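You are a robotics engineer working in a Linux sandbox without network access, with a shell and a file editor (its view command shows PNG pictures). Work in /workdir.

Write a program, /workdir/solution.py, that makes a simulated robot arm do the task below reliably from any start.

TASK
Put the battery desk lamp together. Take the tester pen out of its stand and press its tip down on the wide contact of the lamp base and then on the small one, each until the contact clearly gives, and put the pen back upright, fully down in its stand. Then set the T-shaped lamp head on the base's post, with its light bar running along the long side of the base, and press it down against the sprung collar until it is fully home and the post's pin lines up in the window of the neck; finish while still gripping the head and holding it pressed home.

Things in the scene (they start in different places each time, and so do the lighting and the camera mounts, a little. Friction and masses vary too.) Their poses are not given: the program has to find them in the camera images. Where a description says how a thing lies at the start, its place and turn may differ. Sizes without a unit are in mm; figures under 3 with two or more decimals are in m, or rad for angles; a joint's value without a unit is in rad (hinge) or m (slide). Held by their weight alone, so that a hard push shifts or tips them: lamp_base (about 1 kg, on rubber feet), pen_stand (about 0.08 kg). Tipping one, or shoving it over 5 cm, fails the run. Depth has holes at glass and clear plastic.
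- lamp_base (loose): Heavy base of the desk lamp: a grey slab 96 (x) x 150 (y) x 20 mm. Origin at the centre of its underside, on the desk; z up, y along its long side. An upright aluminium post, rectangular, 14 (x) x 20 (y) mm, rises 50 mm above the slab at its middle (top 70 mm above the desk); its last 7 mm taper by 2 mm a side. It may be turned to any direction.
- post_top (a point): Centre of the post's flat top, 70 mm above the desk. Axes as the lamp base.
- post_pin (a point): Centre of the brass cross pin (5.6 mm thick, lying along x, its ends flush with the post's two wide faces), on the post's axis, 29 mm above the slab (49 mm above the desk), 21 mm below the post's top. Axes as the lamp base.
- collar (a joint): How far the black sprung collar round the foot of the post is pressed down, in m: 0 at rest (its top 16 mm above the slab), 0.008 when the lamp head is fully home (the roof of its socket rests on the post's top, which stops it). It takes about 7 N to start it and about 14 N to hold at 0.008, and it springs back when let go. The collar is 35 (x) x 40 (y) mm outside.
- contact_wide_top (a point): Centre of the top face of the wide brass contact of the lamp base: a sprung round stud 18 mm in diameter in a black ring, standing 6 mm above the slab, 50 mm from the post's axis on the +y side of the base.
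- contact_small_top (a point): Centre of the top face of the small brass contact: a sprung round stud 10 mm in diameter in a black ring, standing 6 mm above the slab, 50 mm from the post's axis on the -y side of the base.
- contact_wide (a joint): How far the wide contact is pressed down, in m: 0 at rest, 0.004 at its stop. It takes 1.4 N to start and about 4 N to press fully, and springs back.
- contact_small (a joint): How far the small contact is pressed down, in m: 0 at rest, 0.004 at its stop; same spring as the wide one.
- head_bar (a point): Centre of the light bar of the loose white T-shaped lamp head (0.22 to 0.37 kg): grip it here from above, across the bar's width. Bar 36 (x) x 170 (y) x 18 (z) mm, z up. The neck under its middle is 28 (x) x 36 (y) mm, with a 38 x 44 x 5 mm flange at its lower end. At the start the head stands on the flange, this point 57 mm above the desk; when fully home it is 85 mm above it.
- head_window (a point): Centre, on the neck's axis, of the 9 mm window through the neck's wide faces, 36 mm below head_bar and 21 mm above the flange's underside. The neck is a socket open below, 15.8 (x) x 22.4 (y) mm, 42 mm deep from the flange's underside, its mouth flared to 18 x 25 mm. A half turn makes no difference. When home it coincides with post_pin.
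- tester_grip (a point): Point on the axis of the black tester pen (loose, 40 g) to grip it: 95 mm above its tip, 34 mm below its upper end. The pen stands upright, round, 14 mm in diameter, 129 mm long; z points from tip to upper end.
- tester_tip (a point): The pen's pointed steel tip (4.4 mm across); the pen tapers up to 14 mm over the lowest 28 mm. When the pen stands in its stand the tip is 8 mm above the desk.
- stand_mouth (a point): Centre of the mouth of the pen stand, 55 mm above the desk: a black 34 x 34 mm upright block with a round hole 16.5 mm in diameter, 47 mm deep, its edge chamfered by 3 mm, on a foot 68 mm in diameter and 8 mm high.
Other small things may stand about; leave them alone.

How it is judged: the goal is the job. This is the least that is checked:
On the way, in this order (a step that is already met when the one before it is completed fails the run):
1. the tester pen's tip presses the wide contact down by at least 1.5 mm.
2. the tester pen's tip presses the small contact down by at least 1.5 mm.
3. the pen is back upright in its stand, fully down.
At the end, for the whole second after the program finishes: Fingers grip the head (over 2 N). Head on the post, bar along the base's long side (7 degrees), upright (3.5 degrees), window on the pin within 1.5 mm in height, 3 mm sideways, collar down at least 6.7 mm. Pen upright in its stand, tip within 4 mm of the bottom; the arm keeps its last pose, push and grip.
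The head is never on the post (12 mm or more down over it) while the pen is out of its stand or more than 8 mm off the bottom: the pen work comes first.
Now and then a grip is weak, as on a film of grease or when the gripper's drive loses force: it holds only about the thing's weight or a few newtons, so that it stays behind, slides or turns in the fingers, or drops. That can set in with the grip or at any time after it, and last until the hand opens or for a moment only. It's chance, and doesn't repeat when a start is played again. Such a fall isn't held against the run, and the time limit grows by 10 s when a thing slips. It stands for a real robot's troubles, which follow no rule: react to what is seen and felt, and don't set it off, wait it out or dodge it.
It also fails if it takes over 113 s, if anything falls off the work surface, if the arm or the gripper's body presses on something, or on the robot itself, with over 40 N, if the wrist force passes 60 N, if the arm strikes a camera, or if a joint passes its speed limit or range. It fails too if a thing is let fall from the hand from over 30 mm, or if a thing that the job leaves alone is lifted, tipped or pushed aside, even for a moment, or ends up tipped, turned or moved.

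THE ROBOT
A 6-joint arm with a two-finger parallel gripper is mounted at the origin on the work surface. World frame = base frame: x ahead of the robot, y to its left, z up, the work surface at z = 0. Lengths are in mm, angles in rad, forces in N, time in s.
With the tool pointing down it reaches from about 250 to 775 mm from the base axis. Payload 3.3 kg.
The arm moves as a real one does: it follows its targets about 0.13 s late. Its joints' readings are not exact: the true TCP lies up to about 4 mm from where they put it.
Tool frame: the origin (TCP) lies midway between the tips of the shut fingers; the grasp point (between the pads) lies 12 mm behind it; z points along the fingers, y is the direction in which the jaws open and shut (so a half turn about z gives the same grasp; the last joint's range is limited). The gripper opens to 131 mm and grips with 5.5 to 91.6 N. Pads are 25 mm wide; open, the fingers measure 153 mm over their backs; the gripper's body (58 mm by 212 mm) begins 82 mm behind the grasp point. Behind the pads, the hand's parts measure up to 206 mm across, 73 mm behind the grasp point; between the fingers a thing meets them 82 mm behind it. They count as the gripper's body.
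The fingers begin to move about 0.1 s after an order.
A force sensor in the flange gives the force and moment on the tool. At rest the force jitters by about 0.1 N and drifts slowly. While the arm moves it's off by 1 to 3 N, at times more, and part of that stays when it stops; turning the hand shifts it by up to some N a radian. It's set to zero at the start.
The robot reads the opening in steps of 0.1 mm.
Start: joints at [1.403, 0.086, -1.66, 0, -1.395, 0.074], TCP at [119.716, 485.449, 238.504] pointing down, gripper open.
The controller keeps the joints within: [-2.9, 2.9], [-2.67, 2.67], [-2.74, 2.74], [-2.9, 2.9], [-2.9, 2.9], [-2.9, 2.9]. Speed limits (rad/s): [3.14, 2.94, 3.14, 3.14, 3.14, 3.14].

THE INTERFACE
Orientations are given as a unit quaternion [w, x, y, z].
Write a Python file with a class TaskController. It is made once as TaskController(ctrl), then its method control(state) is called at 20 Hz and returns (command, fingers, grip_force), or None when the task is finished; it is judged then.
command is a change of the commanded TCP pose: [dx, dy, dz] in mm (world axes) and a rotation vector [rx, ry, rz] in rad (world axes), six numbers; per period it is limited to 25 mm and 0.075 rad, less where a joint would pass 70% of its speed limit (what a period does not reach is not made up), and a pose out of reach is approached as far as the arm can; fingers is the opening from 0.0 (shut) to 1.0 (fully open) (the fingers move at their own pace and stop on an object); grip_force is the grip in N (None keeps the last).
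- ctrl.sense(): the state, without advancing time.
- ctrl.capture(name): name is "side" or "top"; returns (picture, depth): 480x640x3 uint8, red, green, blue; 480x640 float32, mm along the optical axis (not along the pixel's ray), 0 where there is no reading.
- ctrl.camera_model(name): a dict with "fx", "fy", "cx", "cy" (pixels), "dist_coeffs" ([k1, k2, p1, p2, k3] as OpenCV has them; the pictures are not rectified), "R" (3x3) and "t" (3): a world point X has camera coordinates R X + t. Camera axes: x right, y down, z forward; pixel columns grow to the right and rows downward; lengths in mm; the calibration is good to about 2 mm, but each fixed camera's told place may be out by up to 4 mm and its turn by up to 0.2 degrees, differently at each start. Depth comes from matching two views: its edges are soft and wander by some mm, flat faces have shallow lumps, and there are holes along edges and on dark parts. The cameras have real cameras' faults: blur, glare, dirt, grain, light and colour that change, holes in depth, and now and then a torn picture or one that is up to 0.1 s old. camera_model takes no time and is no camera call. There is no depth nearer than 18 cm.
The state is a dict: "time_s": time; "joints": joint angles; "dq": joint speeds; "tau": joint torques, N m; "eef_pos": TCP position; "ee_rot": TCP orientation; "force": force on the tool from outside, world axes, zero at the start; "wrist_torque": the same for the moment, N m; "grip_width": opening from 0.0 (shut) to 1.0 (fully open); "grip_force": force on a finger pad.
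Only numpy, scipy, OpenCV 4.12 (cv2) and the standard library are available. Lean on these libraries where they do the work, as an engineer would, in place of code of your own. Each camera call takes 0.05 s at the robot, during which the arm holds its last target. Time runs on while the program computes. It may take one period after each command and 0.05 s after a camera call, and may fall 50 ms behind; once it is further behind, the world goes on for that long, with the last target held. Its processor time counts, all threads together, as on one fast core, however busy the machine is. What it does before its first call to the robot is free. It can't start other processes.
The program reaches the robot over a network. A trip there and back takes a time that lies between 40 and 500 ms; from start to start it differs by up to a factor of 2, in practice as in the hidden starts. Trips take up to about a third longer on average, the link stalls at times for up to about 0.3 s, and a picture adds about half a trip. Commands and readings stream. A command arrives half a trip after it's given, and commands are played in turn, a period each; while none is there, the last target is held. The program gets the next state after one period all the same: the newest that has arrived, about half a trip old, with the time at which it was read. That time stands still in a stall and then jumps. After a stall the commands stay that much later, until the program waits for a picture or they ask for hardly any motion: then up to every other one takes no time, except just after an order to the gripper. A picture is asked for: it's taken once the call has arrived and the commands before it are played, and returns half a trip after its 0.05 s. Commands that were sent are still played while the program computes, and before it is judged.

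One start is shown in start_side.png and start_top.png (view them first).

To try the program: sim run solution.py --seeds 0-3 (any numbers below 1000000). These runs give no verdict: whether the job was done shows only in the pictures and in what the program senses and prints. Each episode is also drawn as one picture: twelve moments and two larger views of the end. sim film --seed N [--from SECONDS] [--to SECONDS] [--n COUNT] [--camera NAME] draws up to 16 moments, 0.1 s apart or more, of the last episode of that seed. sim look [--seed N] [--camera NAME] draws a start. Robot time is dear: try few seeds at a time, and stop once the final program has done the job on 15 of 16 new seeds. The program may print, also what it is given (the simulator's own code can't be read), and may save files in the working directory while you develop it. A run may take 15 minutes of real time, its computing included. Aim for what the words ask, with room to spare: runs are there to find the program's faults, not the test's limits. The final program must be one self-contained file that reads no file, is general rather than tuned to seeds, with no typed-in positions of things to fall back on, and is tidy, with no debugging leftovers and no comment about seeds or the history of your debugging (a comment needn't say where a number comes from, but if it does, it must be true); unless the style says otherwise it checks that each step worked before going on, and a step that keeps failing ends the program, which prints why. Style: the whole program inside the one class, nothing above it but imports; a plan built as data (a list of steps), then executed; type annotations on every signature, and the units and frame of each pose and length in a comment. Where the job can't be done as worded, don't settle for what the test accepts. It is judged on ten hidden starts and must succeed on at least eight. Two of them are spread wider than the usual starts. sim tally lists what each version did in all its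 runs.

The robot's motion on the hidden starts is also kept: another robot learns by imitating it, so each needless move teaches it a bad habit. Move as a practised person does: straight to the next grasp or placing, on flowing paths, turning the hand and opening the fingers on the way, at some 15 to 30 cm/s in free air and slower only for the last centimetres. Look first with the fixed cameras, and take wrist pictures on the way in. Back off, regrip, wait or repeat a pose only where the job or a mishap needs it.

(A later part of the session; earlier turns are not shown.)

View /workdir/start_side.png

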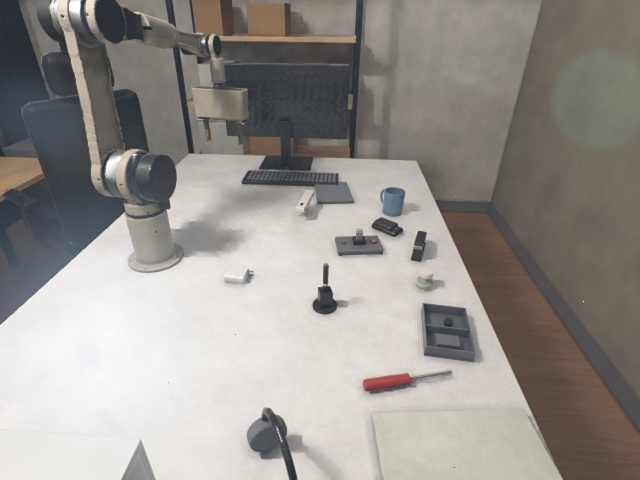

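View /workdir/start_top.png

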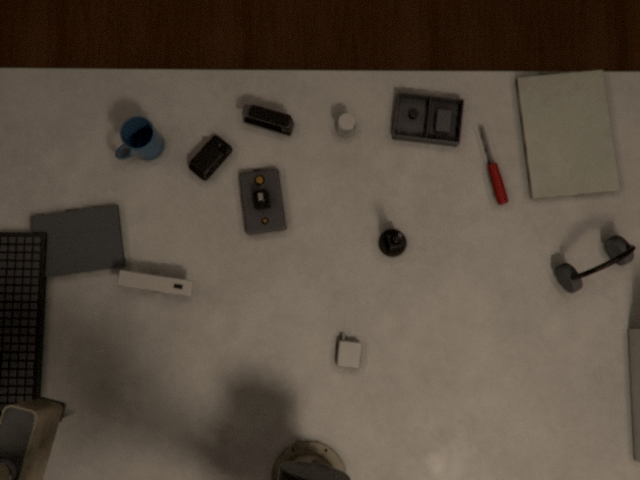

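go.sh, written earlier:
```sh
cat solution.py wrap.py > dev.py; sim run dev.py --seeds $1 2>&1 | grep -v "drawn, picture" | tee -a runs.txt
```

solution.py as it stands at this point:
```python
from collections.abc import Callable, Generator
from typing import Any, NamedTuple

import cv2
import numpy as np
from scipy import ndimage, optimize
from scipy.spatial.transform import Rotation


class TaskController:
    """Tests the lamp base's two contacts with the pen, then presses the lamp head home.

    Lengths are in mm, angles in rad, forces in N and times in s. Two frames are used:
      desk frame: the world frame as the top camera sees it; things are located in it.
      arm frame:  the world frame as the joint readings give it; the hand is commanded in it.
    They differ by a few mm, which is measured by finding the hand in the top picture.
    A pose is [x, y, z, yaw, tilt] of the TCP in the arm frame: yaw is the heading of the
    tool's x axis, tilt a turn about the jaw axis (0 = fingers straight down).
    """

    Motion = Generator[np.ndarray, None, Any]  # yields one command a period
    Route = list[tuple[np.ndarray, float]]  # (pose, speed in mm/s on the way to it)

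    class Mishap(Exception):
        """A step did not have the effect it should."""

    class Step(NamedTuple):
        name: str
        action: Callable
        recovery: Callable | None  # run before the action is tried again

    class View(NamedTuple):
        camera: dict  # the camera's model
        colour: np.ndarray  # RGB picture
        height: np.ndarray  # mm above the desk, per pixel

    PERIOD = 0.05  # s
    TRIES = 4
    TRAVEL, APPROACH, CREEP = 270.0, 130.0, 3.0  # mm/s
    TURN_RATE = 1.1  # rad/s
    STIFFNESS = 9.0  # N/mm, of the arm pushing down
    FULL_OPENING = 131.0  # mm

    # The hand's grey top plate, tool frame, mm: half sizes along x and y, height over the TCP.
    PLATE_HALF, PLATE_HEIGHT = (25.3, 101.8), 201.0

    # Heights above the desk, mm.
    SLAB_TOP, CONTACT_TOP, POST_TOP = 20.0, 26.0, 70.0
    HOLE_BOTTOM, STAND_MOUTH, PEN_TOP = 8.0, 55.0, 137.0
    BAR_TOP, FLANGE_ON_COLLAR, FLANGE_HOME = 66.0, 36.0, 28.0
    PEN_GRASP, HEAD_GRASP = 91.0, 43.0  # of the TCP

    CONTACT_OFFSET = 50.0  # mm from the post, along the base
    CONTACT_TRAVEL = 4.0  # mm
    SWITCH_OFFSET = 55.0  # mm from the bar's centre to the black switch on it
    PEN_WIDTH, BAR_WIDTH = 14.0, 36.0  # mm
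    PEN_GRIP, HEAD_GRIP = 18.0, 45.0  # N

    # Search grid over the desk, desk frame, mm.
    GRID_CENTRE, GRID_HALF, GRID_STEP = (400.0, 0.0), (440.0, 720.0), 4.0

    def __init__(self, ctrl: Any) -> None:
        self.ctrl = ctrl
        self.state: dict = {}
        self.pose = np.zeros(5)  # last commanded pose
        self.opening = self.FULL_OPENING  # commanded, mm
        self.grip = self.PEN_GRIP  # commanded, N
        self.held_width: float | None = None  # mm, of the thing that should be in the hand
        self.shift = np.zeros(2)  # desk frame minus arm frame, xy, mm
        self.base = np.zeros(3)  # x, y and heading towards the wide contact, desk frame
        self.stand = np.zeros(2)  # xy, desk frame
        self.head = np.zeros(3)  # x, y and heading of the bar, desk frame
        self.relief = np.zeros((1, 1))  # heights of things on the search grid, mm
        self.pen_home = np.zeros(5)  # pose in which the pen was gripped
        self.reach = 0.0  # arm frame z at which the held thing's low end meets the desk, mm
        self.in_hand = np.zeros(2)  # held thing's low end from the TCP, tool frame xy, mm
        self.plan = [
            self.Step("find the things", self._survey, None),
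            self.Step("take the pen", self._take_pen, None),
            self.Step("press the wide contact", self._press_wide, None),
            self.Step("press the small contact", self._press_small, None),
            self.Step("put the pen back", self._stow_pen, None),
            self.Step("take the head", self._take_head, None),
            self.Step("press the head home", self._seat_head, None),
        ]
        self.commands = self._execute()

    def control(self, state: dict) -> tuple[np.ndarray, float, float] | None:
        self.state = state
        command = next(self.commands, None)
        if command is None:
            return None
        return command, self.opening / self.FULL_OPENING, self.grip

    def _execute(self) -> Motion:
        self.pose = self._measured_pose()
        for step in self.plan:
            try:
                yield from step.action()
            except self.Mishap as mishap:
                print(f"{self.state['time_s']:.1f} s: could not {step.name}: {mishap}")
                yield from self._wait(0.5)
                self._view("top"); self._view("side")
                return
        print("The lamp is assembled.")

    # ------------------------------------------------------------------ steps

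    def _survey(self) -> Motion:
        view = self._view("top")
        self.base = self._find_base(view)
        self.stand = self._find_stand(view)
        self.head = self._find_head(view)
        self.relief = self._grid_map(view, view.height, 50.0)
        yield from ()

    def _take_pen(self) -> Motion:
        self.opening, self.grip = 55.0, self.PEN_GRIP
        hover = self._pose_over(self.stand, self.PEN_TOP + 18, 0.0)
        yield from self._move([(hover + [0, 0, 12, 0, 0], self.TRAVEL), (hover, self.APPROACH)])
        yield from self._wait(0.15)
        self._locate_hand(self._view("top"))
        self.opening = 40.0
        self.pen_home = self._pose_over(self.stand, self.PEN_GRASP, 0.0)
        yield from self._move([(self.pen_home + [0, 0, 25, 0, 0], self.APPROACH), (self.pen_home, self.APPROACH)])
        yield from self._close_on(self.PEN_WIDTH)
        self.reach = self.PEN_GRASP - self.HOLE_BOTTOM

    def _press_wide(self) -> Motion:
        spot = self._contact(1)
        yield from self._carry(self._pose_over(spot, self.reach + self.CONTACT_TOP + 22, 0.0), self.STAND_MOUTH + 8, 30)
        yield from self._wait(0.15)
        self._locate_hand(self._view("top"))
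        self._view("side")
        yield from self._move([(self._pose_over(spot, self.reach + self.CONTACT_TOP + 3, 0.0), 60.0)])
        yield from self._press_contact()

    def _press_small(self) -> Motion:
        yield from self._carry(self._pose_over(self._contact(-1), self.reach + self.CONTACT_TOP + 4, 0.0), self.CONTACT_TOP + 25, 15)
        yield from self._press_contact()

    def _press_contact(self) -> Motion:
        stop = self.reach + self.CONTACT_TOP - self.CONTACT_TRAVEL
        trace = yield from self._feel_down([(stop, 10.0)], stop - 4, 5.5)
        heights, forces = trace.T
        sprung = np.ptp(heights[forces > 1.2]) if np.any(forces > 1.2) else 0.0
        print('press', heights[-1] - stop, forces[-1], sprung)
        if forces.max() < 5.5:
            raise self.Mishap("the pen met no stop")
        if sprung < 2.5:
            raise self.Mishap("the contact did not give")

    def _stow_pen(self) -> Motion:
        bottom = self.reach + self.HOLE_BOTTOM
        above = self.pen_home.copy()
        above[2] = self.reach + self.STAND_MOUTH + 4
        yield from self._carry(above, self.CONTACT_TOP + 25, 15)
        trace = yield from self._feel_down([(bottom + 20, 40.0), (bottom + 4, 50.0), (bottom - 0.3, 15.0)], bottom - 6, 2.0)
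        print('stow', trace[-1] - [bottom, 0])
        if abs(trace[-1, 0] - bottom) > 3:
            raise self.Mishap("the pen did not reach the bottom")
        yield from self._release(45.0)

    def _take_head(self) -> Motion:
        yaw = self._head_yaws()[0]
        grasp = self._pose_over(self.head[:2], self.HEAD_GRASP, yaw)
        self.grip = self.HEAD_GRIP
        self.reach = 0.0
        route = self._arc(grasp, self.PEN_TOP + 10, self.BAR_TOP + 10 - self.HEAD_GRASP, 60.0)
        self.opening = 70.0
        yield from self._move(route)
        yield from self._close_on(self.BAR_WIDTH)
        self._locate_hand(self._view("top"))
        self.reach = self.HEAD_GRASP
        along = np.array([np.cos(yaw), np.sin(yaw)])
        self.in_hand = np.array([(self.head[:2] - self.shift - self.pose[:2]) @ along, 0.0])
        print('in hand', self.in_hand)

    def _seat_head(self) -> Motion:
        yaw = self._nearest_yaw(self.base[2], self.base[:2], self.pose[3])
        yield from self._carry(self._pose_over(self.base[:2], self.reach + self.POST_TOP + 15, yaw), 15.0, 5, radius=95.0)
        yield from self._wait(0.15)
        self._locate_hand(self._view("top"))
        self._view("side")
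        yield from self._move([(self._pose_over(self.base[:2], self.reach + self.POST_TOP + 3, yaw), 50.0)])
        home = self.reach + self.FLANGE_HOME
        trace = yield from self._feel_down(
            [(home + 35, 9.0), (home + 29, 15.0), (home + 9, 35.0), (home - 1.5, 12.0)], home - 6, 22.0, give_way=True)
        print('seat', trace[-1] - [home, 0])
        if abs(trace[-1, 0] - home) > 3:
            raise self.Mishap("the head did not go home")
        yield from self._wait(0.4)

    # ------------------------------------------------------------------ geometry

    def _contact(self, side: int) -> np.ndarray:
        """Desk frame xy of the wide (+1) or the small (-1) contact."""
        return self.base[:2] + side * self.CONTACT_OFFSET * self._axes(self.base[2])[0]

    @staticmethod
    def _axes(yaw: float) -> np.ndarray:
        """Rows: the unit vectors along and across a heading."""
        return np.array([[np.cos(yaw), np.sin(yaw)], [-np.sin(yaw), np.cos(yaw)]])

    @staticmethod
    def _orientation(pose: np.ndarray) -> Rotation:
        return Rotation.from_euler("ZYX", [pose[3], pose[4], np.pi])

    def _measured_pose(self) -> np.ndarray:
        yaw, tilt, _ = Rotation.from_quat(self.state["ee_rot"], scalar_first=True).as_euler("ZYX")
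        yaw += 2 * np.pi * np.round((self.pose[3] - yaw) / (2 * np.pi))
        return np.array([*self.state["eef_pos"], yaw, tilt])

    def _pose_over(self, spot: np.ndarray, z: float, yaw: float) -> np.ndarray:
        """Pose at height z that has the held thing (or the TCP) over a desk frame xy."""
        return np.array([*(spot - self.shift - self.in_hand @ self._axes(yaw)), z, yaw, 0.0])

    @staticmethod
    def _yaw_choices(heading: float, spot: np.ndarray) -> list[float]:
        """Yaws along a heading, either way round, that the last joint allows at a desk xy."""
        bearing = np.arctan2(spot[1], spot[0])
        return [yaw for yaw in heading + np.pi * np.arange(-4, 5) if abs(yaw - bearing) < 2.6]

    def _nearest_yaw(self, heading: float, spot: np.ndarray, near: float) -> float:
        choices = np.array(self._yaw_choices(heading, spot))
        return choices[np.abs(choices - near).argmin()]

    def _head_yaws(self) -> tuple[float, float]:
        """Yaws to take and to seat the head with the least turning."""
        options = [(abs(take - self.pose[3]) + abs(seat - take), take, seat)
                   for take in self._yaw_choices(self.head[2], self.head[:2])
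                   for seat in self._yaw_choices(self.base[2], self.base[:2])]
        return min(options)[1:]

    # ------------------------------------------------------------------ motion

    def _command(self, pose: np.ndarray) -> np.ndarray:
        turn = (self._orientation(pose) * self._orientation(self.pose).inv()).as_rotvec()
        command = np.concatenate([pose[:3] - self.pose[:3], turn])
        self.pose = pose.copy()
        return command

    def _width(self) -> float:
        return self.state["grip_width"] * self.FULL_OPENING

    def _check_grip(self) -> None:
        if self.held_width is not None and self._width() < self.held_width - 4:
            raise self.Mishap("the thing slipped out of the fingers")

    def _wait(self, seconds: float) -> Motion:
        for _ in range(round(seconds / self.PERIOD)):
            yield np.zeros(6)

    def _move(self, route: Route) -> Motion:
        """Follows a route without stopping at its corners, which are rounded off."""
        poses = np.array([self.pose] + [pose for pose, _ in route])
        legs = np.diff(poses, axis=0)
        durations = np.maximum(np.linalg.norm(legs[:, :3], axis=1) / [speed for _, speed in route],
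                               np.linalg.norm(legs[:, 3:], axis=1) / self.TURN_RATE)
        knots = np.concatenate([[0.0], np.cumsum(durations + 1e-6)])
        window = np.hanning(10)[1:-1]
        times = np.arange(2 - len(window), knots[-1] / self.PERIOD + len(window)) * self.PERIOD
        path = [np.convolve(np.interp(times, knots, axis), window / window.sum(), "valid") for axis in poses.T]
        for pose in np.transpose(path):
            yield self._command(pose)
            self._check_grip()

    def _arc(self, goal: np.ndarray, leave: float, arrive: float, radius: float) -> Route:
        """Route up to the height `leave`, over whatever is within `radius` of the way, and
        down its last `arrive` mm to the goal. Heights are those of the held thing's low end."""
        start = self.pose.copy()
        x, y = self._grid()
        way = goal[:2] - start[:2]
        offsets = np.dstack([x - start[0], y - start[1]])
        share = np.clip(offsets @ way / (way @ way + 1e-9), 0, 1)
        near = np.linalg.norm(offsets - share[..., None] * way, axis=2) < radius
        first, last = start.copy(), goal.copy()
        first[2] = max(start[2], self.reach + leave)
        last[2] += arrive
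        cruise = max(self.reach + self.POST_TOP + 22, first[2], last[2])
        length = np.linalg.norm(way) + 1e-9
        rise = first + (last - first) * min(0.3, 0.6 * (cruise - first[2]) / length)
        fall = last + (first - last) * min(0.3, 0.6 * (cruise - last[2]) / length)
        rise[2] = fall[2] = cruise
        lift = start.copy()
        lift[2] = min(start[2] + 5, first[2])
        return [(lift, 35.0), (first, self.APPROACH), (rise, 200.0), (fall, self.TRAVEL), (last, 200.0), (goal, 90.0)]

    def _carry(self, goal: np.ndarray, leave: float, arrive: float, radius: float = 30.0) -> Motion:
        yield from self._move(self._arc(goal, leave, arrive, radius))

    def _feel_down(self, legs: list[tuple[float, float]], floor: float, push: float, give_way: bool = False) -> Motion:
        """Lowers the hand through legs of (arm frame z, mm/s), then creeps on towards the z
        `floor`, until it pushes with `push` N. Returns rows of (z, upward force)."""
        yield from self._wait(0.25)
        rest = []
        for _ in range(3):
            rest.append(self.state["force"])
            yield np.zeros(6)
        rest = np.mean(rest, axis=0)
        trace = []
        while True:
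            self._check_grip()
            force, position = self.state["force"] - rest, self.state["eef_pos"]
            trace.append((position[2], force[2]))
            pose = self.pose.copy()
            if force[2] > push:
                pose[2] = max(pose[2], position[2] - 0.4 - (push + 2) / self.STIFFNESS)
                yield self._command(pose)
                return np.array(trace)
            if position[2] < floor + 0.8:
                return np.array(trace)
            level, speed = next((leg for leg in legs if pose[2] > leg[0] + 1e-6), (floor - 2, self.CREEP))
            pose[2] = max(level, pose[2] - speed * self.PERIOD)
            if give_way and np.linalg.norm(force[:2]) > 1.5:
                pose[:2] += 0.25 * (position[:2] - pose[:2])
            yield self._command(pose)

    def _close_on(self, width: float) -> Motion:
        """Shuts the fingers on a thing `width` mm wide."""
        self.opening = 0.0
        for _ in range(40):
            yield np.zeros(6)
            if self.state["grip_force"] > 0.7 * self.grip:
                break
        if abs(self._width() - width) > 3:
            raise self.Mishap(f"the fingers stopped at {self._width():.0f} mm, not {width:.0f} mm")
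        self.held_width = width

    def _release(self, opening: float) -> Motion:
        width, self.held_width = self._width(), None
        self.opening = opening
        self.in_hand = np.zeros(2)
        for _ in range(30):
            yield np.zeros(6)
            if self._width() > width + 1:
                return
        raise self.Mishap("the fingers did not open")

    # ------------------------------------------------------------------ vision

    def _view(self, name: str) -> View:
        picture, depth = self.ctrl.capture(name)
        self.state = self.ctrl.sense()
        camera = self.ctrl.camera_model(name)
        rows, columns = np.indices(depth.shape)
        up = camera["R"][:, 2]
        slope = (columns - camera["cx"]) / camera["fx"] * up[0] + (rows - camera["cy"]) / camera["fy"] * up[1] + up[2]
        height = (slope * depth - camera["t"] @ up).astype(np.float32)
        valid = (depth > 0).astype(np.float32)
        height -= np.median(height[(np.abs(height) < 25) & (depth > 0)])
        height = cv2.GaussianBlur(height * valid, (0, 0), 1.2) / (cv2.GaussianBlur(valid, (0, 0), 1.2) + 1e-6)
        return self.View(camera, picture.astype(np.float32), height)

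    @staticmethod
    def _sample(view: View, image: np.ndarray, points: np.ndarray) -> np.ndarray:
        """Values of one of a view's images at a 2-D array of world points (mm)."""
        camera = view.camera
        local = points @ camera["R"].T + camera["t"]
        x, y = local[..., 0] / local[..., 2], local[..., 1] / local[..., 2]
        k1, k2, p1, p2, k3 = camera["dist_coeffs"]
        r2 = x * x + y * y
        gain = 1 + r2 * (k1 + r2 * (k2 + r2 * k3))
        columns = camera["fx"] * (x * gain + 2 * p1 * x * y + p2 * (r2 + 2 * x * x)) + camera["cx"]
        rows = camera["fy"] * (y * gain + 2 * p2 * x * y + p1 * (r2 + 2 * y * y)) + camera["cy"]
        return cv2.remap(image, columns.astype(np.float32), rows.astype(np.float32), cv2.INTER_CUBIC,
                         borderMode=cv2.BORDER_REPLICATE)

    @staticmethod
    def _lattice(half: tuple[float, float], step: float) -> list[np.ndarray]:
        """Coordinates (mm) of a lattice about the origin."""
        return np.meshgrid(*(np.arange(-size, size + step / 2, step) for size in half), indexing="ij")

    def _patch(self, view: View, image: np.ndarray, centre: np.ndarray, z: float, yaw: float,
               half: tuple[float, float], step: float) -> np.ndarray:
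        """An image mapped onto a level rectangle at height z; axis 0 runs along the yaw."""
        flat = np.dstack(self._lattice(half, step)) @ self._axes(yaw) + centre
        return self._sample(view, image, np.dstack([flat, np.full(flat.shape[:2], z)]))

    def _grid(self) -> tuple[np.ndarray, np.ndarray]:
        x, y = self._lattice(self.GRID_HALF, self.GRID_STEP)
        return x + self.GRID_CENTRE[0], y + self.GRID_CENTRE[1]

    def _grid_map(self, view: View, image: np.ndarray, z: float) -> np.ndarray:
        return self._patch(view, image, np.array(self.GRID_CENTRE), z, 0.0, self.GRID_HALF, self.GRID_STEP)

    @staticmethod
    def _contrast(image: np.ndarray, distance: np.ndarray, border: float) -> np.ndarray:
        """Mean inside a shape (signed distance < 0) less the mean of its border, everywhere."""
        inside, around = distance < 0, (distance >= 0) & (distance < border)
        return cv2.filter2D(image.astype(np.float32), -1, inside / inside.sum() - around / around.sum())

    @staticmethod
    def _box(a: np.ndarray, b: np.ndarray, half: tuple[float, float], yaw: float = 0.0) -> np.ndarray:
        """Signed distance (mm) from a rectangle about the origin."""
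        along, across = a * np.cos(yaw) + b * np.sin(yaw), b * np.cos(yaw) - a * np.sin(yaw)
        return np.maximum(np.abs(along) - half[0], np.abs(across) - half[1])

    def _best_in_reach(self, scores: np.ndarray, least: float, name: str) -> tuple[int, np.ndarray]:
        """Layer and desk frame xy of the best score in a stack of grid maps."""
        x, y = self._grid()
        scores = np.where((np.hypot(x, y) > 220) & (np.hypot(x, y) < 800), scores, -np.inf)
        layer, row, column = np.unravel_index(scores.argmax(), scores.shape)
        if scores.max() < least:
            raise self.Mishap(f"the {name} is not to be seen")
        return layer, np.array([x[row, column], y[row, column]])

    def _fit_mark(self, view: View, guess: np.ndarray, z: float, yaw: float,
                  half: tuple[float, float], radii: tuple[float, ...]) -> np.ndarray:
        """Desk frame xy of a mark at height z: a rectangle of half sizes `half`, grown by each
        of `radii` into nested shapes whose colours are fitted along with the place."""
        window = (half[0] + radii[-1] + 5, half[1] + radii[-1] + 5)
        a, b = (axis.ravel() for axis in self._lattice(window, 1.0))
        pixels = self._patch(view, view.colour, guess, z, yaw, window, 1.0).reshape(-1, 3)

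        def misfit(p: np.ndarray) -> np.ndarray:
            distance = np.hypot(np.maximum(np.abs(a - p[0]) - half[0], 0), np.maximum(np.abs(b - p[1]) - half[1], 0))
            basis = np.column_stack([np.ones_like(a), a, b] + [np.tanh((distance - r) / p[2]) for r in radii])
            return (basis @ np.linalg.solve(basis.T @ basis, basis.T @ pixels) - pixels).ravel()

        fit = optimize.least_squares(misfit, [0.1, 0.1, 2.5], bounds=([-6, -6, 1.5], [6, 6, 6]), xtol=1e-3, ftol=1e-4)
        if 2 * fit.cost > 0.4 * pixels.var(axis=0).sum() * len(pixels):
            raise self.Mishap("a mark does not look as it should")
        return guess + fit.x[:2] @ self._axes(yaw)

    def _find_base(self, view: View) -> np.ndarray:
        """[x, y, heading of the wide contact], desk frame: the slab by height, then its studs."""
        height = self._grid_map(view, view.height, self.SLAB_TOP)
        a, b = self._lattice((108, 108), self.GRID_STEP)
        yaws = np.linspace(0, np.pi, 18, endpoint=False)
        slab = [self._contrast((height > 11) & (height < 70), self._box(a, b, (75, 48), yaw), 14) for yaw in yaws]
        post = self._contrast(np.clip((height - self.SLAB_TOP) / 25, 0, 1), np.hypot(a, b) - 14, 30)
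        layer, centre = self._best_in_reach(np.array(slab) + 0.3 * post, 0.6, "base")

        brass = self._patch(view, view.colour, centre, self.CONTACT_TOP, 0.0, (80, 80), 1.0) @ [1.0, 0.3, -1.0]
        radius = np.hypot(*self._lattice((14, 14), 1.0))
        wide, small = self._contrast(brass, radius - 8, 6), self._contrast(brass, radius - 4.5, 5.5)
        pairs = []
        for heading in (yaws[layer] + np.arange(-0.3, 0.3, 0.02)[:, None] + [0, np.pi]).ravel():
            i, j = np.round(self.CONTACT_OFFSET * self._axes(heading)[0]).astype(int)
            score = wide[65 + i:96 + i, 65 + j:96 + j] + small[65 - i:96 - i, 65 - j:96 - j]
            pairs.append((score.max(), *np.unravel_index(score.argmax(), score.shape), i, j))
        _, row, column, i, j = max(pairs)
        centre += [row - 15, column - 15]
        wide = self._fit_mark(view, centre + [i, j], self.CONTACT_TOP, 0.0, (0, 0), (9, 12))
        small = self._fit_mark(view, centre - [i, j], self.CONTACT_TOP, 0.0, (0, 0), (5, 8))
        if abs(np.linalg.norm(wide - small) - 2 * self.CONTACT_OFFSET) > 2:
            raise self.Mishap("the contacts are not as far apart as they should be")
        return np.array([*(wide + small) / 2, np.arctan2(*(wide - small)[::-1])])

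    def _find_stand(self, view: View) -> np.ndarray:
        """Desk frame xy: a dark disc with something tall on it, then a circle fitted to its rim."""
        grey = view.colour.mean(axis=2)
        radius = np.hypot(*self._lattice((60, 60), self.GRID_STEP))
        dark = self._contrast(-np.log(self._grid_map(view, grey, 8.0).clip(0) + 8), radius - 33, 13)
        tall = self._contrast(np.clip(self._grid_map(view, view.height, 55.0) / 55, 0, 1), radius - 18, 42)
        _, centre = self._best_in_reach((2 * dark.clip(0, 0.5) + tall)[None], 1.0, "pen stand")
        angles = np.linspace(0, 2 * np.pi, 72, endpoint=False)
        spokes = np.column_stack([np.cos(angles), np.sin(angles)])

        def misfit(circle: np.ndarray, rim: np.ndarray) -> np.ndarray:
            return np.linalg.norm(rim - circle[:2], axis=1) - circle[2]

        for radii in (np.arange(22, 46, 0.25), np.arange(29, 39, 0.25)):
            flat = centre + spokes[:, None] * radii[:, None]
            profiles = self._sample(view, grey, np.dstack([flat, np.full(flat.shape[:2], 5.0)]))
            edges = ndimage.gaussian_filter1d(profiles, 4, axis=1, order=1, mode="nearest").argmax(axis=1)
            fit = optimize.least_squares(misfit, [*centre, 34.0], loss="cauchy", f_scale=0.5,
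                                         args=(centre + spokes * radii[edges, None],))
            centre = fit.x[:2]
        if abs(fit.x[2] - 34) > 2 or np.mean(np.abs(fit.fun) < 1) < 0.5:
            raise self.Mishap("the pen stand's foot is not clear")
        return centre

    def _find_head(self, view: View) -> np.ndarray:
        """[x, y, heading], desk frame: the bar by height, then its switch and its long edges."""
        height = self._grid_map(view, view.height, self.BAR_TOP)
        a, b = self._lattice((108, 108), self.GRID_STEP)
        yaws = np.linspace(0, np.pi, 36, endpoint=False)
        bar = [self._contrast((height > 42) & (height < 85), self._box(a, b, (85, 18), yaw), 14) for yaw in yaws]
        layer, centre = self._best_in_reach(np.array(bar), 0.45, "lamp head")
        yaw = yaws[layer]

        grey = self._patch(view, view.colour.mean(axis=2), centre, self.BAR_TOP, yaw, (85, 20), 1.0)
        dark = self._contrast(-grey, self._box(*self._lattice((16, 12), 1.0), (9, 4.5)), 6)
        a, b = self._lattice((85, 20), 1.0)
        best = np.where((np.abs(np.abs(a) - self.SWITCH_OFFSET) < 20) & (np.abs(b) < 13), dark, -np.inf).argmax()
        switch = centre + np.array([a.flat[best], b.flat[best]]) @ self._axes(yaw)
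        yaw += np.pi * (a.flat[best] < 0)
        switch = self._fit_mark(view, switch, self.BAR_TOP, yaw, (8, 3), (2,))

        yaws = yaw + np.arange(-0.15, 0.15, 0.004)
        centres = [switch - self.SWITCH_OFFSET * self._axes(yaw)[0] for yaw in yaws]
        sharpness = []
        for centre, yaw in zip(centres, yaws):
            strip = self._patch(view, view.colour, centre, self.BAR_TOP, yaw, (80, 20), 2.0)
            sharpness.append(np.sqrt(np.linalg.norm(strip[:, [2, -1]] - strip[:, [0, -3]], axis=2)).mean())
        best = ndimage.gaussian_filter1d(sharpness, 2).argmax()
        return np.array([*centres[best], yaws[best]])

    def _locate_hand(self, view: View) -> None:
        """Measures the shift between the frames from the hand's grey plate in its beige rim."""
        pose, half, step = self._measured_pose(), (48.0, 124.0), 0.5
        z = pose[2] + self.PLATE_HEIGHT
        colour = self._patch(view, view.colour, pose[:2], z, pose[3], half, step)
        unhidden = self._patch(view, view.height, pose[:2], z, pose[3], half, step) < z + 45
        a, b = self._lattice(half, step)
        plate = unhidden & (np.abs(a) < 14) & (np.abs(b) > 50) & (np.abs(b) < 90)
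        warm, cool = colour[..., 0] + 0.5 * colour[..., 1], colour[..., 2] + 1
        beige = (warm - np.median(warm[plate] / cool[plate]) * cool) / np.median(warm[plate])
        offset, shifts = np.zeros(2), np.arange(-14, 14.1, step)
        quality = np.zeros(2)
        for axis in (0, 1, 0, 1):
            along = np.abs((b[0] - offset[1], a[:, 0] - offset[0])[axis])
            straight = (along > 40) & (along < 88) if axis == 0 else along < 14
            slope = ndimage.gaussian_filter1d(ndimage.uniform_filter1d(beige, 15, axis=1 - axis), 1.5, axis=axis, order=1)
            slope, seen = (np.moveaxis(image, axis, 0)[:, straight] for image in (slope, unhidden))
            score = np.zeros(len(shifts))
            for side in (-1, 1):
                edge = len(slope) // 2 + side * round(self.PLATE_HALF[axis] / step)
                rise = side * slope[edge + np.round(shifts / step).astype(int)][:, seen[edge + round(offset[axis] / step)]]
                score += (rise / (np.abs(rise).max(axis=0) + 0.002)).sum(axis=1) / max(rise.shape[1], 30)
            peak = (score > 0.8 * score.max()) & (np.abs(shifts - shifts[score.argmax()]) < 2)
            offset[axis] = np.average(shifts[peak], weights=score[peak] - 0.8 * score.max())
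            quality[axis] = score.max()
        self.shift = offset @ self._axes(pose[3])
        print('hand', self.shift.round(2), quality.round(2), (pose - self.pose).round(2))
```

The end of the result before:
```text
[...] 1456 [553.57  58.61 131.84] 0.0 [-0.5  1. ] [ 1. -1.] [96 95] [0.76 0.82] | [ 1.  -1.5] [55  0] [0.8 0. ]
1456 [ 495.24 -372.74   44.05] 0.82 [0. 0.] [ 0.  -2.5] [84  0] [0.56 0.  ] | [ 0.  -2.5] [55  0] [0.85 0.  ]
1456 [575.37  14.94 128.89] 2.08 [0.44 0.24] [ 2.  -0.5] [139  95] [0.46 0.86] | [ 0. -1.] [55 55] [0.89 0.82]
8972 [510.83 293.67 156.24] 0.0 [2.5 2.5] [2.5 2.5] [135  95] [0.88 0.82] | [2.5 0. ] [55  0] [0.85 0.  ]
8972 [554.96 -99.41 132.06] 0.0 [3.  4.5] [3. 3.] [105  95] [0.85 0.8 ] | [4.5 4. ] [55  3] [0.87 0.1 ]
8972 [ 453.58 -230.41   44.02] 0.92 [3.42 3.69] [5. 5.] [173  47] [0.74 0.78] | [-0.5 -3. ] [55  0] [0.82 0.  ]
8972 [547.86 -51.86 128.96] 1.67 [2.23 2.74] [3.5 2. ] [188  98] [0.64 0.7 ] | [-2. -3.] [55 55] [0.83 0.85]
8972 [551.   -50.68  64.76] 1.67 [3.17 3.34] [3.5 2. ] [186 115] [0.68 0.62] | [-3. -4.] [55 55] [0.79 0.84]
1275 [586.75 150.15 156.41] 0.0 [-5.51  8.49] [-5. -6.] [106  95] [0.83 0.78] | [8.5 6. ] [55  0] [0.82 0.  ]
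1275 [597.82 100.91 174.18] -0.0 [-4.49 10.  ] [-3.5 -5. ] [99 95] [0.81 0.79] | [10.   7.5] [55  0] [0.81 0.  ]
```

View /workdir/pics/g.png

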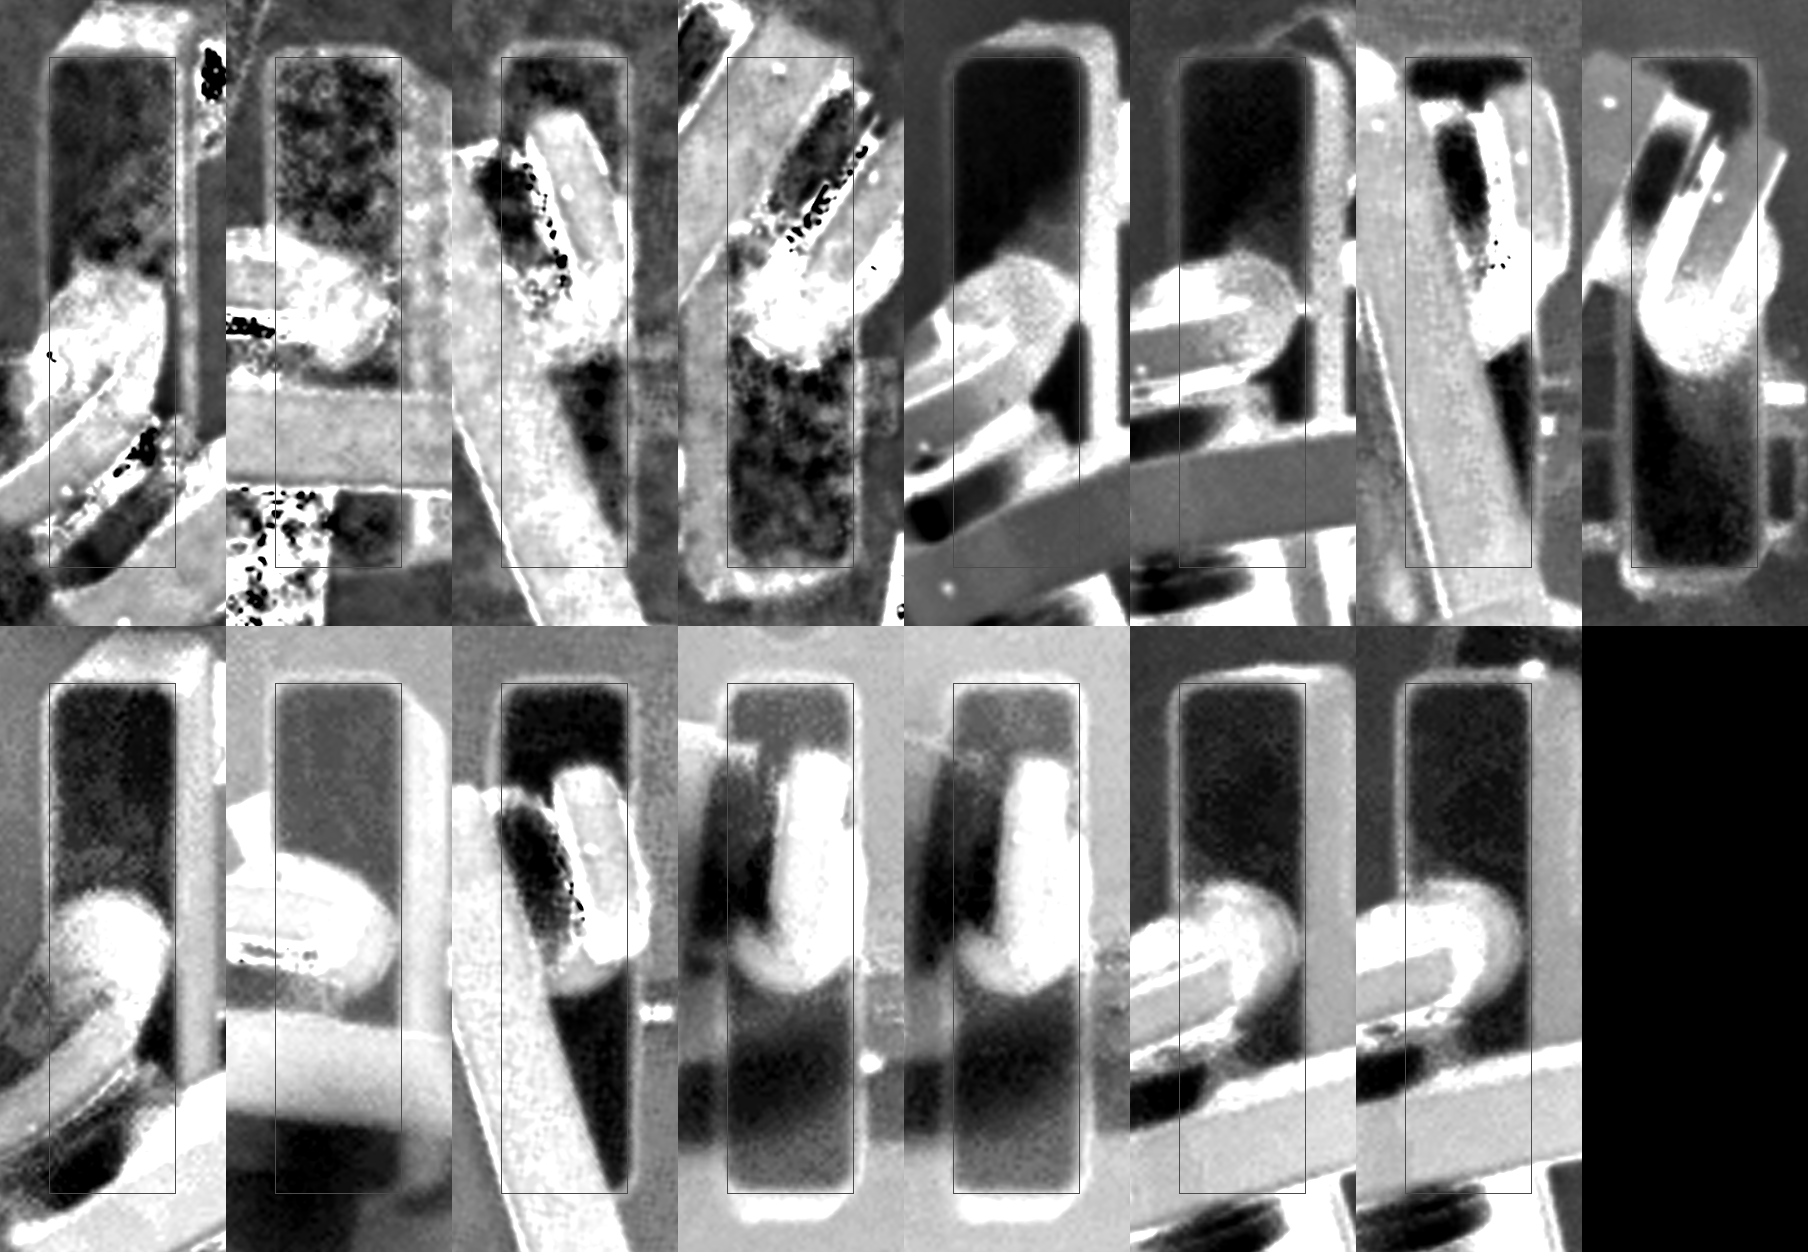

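```bash
cd /workdir; cat > ed.py <<'E'
import re
def sub(s,a,b,new):
    i=s.index(a); j=s.index(b,i+1); return s[:i]+new+s[j:]
def rep(s,a,b):
    assert s.count(a)==1,(s.count(a),a); return s.replace(a,b)
E
cat > p1.py <<'E'
from ed import *
s=open('solution.py').read()
s=rep(s,"(25.3, 101.8)","(24.8, 101.3)")
s=sub(s,"        self.held_width: float","    def control",'''        self.held_width: float | None = None  # mm, of the thing that should be in the hand
        self.reach = 0.0  # arm frame z at which the held thing's low end meets the desk, mm
        self.in_hand = np.zeros(2)  # held thing's low end from the TCP, tool frame xy, mm
        self.shift: np.ndarray | None = None  # desk frame minus arm frame, xy, mm
        self.base = np.zeros(3)  # x, y and heading towards the wide contact, desk frame
        self.stand = np.zeros(2)  # xy, desk frame
        self.head = np.zeros(3)  # x, y and heading of the bar, desk frame
        self.clutter = np.zeros((0, 3))  # points on all else that stands about, desk frame
        self.pen_home = np.zeros(5)  # pose in which the pen was gripped
        self.plan = [
            self.Step("find the things", self._survey, None),
            self.Step("take the pen", self._take_pen, self._let_go_of_pen),
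            self.Step("press the wide contact", self._press_wide, self._retake_pen),
            self.Step("press the small contact", self._press_small, self._retake_pen),
            self.Step("put the pen back", self._stow_pen, self._retake_pen),
            self.Step("take the head", self._take_head, self._let_go_of_head),
            self.Step("set the head on the post", self._mount_head, self._retake_head),
            self.Step("press the head home", self._press_head, self._regrip_on_post),
        ]
        self.commands = self._execute()

''')
s=sub(s,"    def _execute","    # ------------------------------------------------------------------ geometry",'''    def _execute(self) -> Motion:
        self.pose = self._measured_pose()
        for step in self.plan:
            for attempt in range(self.TRIES):
                try:
                    if attempt and step.recovery:
                        yield from step.recovery()
                    yield from step.action()
                    break
                except self.Mishap as mishap:
                    print(f"{self.state['time_s']:.1f} s, trying to {step.name}: {mishap}")
            else:
                print(f"Giving up: could not {step.name} in {self.TRIES} tries.")
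                return
        print("The lamp is assembled.")

    # ------------------------------------------------------------------ steps

    def _survey(self) -> Motion:
        view = self._view("top")
        self.base = self._find_base(view)
        self.stand = self._find_stand(view)
        self.head = self._find_head(view)
        points = np.dstack([*self._grid(), self._grid_map(view, view.height, 40.0)]).reshape(-1, 3)
        other = ((np.linalg.norm(points[:, :2] - self.stand, axis=1) > 60)
                 & (self._box(*(points[:, :2] - self.head[:2]).T, (85, 18), self.head[2]) > 20))
        self.clutter = points[other & (points[:, 2] > 14) & (points[:, 2] < 150)]
        yield from ()

    def _take_pen(self) -> Motion:
        self.opening, self.grip = 55.0, self.PEN_GRIP
        if self.shift is None:
            yield from self._travel(np.array([*self.stand, self.PEN_TOP + 18, 0.0, 0.0]), 0.0, 10.0)
            yield from self._wait(0.15)
            self._locate_hand(self._view("top"))
        self.opening = 40.0
        self.pen_home = self._pose_over(self.stand, self.PEN_GRASP, 0.0)
        if np.linalg.norm(self.pose[:2] - self.pen_home[:2]) < 14:
            entry = self.pen_home + [0, 0, max(0.0, self.pose[2] - self.PEN_GRASP) / 2, 0, 0]
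            yield from self._move([(entry, self.APPROACH), (self.pen_home, self.APPROACH)])
        else:
            yield from self._travel(self.pen_home, 0.0, self.PEN_TOP + 15 - self.PEN_GRASP)
        yield from self._close_on(self.PEN_WIDTH)
        self.reach = self.PEN_GRASP - self.HOLE_BOTTOM

    def _press_wide(self) -> Motion:
        yield from self._press_contact(1)
        self._locate_hand(self._view("top"))

    def _press_small(self) -> Motion:
        yield from self._press_contact(-1)

    def _press_contact(self, side: int) -> Motion:
        """Presses the wide (+1) or the small (-1) contact to its stop."""
        top = self.reach + self.CONTACT_TOP
        stop = top - self.CONTACT_TRAVEL
        yield from self._travel(self._pose_over(self._contact(side), top + 5, 0.0), 15.0, 18.0)
        trace = yield from self._feel_down([(top + 1, 16.0), (stop, 10.0)], top + 3, stop - 3, 5.5)
        heights, forces = trace[trace[:, 0] < top + 3].T
        print('press', (trace[-1] - [stop, 0]).round(1))
        if trace[-1, 1] < 5.5:
            raise self.Mishap("the pen met no stop")
        if np.count_nonzero(forces > 1.2) < 3 or np.ptp(heights[forces > 1.2]) < 2.2:
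            raise self.Mishap("the contact did not give")

    def _stow_pen(self) -> Motion:
        bottom = self.reach + self.HOLE_BOTTOM
        mouth = self.pen_home.copy()
        mouth[2] = self.reach + self.STAND_MOUTH - 5
        yield from self._travel(mouth, 15.0, 22.0)
        trace = yield from self._feel_down([(bottom + 5, 55.0), (bottom - 0.2, 18.0)], bottom + 28, bottom - 8, 2.0)
        print('stow', (trace[-1] - [bottom, 0]).round(1))
        if trace[-1, 0] > bottom + 15:
            raise self.Mishap("the pen did not go into the hole")
        yield from self._release(45.0)

    def _take_head(self) -> Motion:
        self.opening, self.grip = 66.0, self.HEAD_GRIP
        yaw = self._head_yaws()[0]
        grasp = self._pose_over(self.head[:2], self.HEAD_GRASP, yaw)
        yield from self._travel(grasp, 0.0, self.BAR_TOP + 12 - self.HEAD_GRASP)
        self.opening = 0.0
        yield from self._wait(0.15)
        self._locate_hand(self._view("top"))
        yield from self._close_on(self.BAR_WIDTH)
        self.reach = self.HEAD_GRASP
        self.in_hand = np.array([(self.head[:2] - self.shift - self.pose[:2]) @ self._axes(yaw)[0], 0.0])

    def _mount_head(self) -> Motion:
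        yaw = self._nearest_yaw(self.base[2], self.base[:2], self.pose[3])
        post = self.reach + self.POST_TOP
        yield from self._travel(self._pose_over(self.base[:2], post + 14, yaw), 12.0, 4.0)
        yield from self._wait(0.15)
        self._view("side")
        self._locate_hand(self._view("top"))
        yield from self._move([(self._pose_over(self.base[:2], post + 3, yaw), 40.0)])
        collar = self.reach + self.FLANGE_ON_COLLAR
        trace = yield from self._feel_down([(post - 6, 10.0), (post - 12, 16.0), (collar + 2, 40.0)],
                                           post + 1.5, collar + 12, 12.0)
        if trace[-1, 1] > 12.0:
            raise self.Mishap("the socket did not slide onto the post")

    def _press_head(self) -> Motion:
        home = self.reach + self.FLANGE_HOME
        trace = yield from self._feel_down([(home - 1.0, 12.0)], np.inf, home - 3, 22.0)
        print('seat', (trace[-1] - [home, 0]).round(1), self.state['force'] - self.tare)
        if trace[-1, 1] < 22.0:
            raise self.Mishap("the bar slid in the fingers")
        if abs(trace[-1, 0] - home) > 3:
            raise self.Mishap("the head did not go home")
        yield from self._wait(0.4)

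    # ------------------------------------------------------------------ recoveries

    def _let_go_of_pen(self) -> Motion:
        yield from self._wait(0.4)
        self._view("side"); self._view("top")
        yield from self._release(45.0)

    def _retake_pen(self) -> Motion:
        yield from self._wait(0.4)
        self._view("side"); self._view("top")
        if self._width() > 8:
            yield from self._stow_pen()
        else:
            yield from self._release(45.0)
        yield from self._take_pen()

    def _let_go_of_head(self) -> Motion:
        yield from self._release(66.0)

    def _retake_head(self) -> Motion:
        yield from self._wait(0.4)
        self._view("side"); self._view("top")
        raise self.Mishap("todo")

    def _regrip_on_post(self) -> Motion:
        yield from self._release(50.0)
        self.reach = self.HEAD_GRASP
        pose = self.pose.copy()
        pose[2] = self.reach + self.FLANGE_ON_COLLAR
        yield from self._move([(pose, 40.0)])
        yield from self._wait(0.2)
        yield from self._close_on(self.BAR_WIDTH)
        self.reach = self.HEAD_GRASP

''')
s=sub(s,"    def _arc(","    def _close_on",'''    def _obstacles(self) -> np.ndarray:
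        """Points (desk frame, mm) on top of everything that is not in the hand."""
        pen_held = self.held_width == self.PEN_WIDTH
        points = [[*self.base[:2], self.POST_TOP], [*self.stand, self.STAND_MOUTH if pen_held else self.PEN_TOP]]
        if self.held_width != self.BAR_WIDTH:
            points += [[*(self.head[:2] + along * self._axes(self.head[2])[0]), self.BAR_TOP] for along in range(-85, 86, 10)]
        return np.vstack([self.clutter, points])

    def _travel(self, goal: np.ndarray, leave: float, arrive: float) -> Motion:
        """Rises by at least `leave` mm, crosses on the lowest arch that clears everything, and
        comes down the last `arrive` mm to the goal pose."""
        first, last = self.pose + [0, 0, leave, 0, 0], goal + [0, 0, arrive, 0, 0]
        arch = np.linspace(first, last, 21)
        points = self._obstacles()
        gaps = np.linalg.norm(arch[:, None, :2] - points[:, :2], axis=2)
        near = 24.0 if self.held_width == self.PEN_WIDTH else 50.0  # mm round the low end
        overhang = 80.0 if self.held_width == self.PEN_WIDTH else 48.0  # mm up to the bar or the hand
        tops = np.where(gaps < near, points[:, 2], np.where(gaps < 110, points[:, 2] - overhang, 0.0))
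        arch[:, 2] = np.maximum(arch[:, 2], self.reach + tops.max(axis=1) + self.CLEARANCE)
        outline = np.vstack([np.column_stack([np.arange(21), arch[:, 2]]), [[0, -1], [20, -1]]])
        corners = arch[np.sort([index for index in ConvexHull(outline).vertices if index < 21])]
        route = [(corners[0], self.APPROACH)] + [(corner, self.TRAVEL) for corner in corners[1:]]
        if corners[0, 2] > self.pose[2] + 3:  # a gentle start keeps the arm's joints in step
            route.insert(0, (self.pose + [0, 0, 3, 0, 0], 12.0))
        yield from self._move(route + [(goal + [0, 0, min(arrive, 12.0), 0, 0], self.APPROACH), (goal, 60.0)])

    def _feel_down(self, legs: list[tuple[float, float]], clear: float, floor: float, push: float) -> Motion:
        """Lowers the hand through legs of (arm frame z, mm/s) and creeps on from there, giving
        way sideways, until it pushes with `push` N or is down at z = `floor`. Above z = `clear`
        nothing should touch, and the force sensor is zeroed. Returns rows of (z, upward force)."""
        trace, idle = [], []
        outward = self.pose[:2] / np.linalg.norm(self.pose[:2])
        while True:
            self._check_grip()
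            position = self.state["eef_pos"]
            if position[2] > clear:
                idle.append(self.state["force"])
                self.tare = np.median(idle[-9:], axis=0)
            force = self.state["force"] - self.tare
            trace.append((position[2], force[2]))
            pose = self.pose.copy()
            if force[2] > push and (position[2] < clear or force[2] > 5):
                pose[2] = max(pose[2], position[2] - self.SAG - (push + 2) / self.STIFFNESS)
                yield self._command(pose)
                return np.array(trace)
            if position[2] < floor:
                return np.array(trace)
            level, speed = next((leg for leg in legs if pose[2] > leg[0] + 1e-6), (-np.inf, self.CREEP))
            pose[2] = max(level, pose[2] - speed * self.PERIOD)
            if self.held_width == self.BAR_WIDTH and position[2] < clear and np.linalg.norm(force[:2]) > 1.5:
                relaxed = position[:2] - self.SPLAY * force[2] * outward + 0.04 * force[:2]
                pose[:2] += 0.25 * (relaxed - pose[:2])
            yield self._command(pose)

''')
s=sub(s,"    def _release","    # ------------------------------------------------------------------ vision",'''    def _release(self, opening: float) -> Motion:
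        width, self.held_width = self._width(), None
        self.opening, self.reach, self.in_hand = opening, 0.0, np.zeros(2)
        for _ in range(30):
            yield np.zeros(6)
            if self._width() > min(width + 1, opening - 3):
                return
        raise self.Mishap("the fingers did not open")

''')
s=rep(s,"from scipy.spatial.transform","from scipy.spatial import ConvexHull\nfrom scipy.spatial.transform")
s=rep(s,"    FULL_OPENING","    SAG = 0.4  # mm by which the arm rests above its target\n    SPLAY = 0.07  # mm/N by which pushing down bends the arm outward\n    CLEARANCE = 18.0  # mm kept over things on the way\n    FULL_OPENING")
s=rep(s,"        self.base = np.zeros(3)","        self.tare = np.zeros(3)  # force reading with nothing touching, world axes, N\n        self.base = np.zeros(3)")
s=sub(s,"        self.shift = offset @","        print('hand'",'''        axes = self._axes(pose[3])
        raw = offset @ axes
        if self.shift is None:
            if quality.min() < 0.4:
                raise self.Mishap("the hand is not to be seen")
            self.shift = offset @ axes
        else:  # blended with what is known, the more the clearer the edges are
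            surprise = offset - axes @ self.shift
            self.shift = self.shift + (np.clip(0.55 * quality, 0, 0.8) * (np.abs(surprise) < 5) * surprise) @ axes
''')
s=rep(s,"print('hand', self.shift.round(2), quality.round(2), (pose - self.pose).round(2))","print('hand', raw.round(1), quality.round(2))")
open('solution.py','w').write(s)
E
python3 p1.py; bash go.sh 0-7
```

```text
seed 0: ran (27.7 s, 1.12 s of it while the program computed)
  peaks (forces smoothed over 0.04 s; joint_speed as a share of its limit): {'wrist_N': 25.4, 'joint_speed': 0.33}
  printed:
    hand [2.8 2.4] [1.63 0.83]
    press [0.8 6.7]
    hand [2.8 3.7] [1.65 0.96]
    press [0.7 6.9]
    stow [0.5 5.2]
    hand [4.5 3.4] [1.47 0.82]
    hand [2.8 3.1] [1.46 1.69]
    seat [ 1.5 23.2] [-3.56804972  0.50711781 22.99639505]
    The lamp is assembled.
    log 24292240739
seed 1: ran (29.47 s, 0.58 s of it while the program computed)
  peaks (forces smoothed over 0.04 s; joint_speed as a share of its limit): {'wrist_N': 40.37, 'joint_speed': 0.45}
  printed:
    hand [-4.9  8.6] [1.61 0.81]
    press [0.9 6.6]
    hand [-3.7  9.6] [1.66 1.4 ]
    press [0.9 6.9]
    stow [0.6 4.9]
    hand [-2.1 11.2] [1.57 1.62]
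    hand [-4.5  9.6] [0.8  1.66]
    seat [13.9 34. ] [-6.1050976  -0.20470866 38.09940044]
    24.7 s, trying to press the head home: the head did not go home
    seat [ 0.3 23.3] [-4.53421574 -1.15188861 24.99247414]
    The lamp is assembled.
    log 24292709392
seed 2: ran (28.74 s, 0.97 s of it while the program computed)
  peaks (forces smoothed over 0.04 s; joint_speed as a share of its limit): {'wrist_N': 29.98, 'joint_speed': 0.33}
  printed:
    hand [2.7 2.8] [1.75 0.84]
    press [0.9 6.9]
    hand [4.4 4.8] [1.51 1.43]
    press [0.9 5.9]
    stow [0.5 5.8]
    hand [3.9 3.2] [1.3  0.76]
    hand [5.6 2.9] [1.63 0.68]
    seat [ 1.5 22.7] [-5.6199128   0.53851616 25.09851994]
    The lamp is assembled.
    log 24292239609
seed 3: ran (28.95 s, 1.08 s of it while the program computed)
  peaks (forces smoothed over 0.04 s; joint_speed as a share of its limit): {'wrist_N': 24.28, 'joint_speed': 0.28}
  printed:
    hand [-0.6  0.4] [1.57 0.84]
    press [0.8 7.3]
    hand [-1.1  0.9] [1.62 0.82]
    press [0.9 5.6]
    stow [0.6 2.7]
    hand [ 0.8 -0.3] [0.75 0.86]
    hand [0.7 0.3] [1.46 1.58]
    seat [ 1.3 24.3] [-3.049469    1.27930919 22.93782756]
    The lamp is assembled.
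    log 24292238709
seed 4: ran (31.42 s, 0.47 s of it while the program computed)
  peaks (forces smoothed over 0.04 s; joint_speed as a share of its limit): {'wrist_N': 34.36, 'joint_speed': 0.28}
  printed:
    hand [-3.6  0.8] [1.66 0.87]
    press [0.4 6.1]
    hand [-4.4  2.2] [1.64 0.89]
    press [0.3 6.5]
    stow [0.1 2.3]
    hand [-3.2  3. ] [1.62 1.59]
    hand [-4.7  0.1] [1.39 1.26]
    seat [ 7.9 23.1] [-6.05190605 -0.15598078 25.94714627]
    25.6 s, trying to press the head home: the head did not go home
    seat [-0.8 22.8] [-7.15170733 -1.3701798  24.03049679]
    The lamp is assembled.
    log 24359891076
seed 5: ran (29.45 s, 0.62 s of it while the program computed)
  peaks (forces smoothed over 0.04 s; joint_speed as a share of its limit): {'wrist_N': 26.89, 'joint_speed': 0.32}
  printed:
    hand [-1.3  3.4] [1.67 1.76]
    press [1.  6.9]
    hand [-2.6  2.5] [1.65 0.81]
    press [0.9 7.2]
    stow [0.7 3.7]
    hand [-3.   1.1] [1.58 0.84]
    hand [-2.1  2.7] [1.59 0.8 ]
    seat [ 1.3 22.7] [-4.85865377  0.05422776 23.10807482]
    The lamp is assembled.
    log 24361016456
seed 6: ran (55.16 s, 1.24 s of it while the program computed)
  peaks (forces smoothed over 0.04 s; joint_speed as a share of its limit): {'wrist_N': 27.59, 'joint_speed': 0.25}
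  printed:
    hand [-1.4  1.4] [1.65 1.11]
    press [2.7 7.7]
    10.1 s, trying to press the wide contact: the contact did not give
    stow [0.6 6.4]
    press [-3.1  1.5]
    20.8 s, trying to press the wide contact: the pen met no stop
    stow [35.7  6. ]
    24.7 s, trying to press the wide contact: the pen did not go into the hole
    stow [-8.   0.1]
    press [1.5 6. ]
    hand [-3.3  2.9] [1.52 0.8 ]
    press [1.3 7.2]
    stow [-0.5  2.9]
    hand [-4.7 -1.5] [1.48 0.85]
    hand [-3.5  3. ] [1.47 0.86]
    seat [ 1.5 23.3] [-5.60671244  0.1008133  25.137754  ]
    The lamp is assembled.
    log 24360274846
seed 7: ran (27.56 s, 0.97 s of it while the program computed)
  peaks (forces smoothed over 0.04 s; joint_speed as a share of its limit): {'wrist_N': 26.55, 'joint_speed': 0.21}
  printed:
    hand [-3.3  0.5] [1.58 0.86]
    press [0.9 6.6]
    hand [-2.6  1.6] [1.61 0.87]
    press [0.7 9.1]
    stow [0.6 5.8]
    hand [-0.9  2. ] [1.67 1.05]
    hand [-2.2  1. ] [1.57 0.87]
    seat [ 1.4 25.2] [-4.77755288 -1.62755245 25.03011883]
    The lamp is assembled.
    log 24378684644
8 run
```

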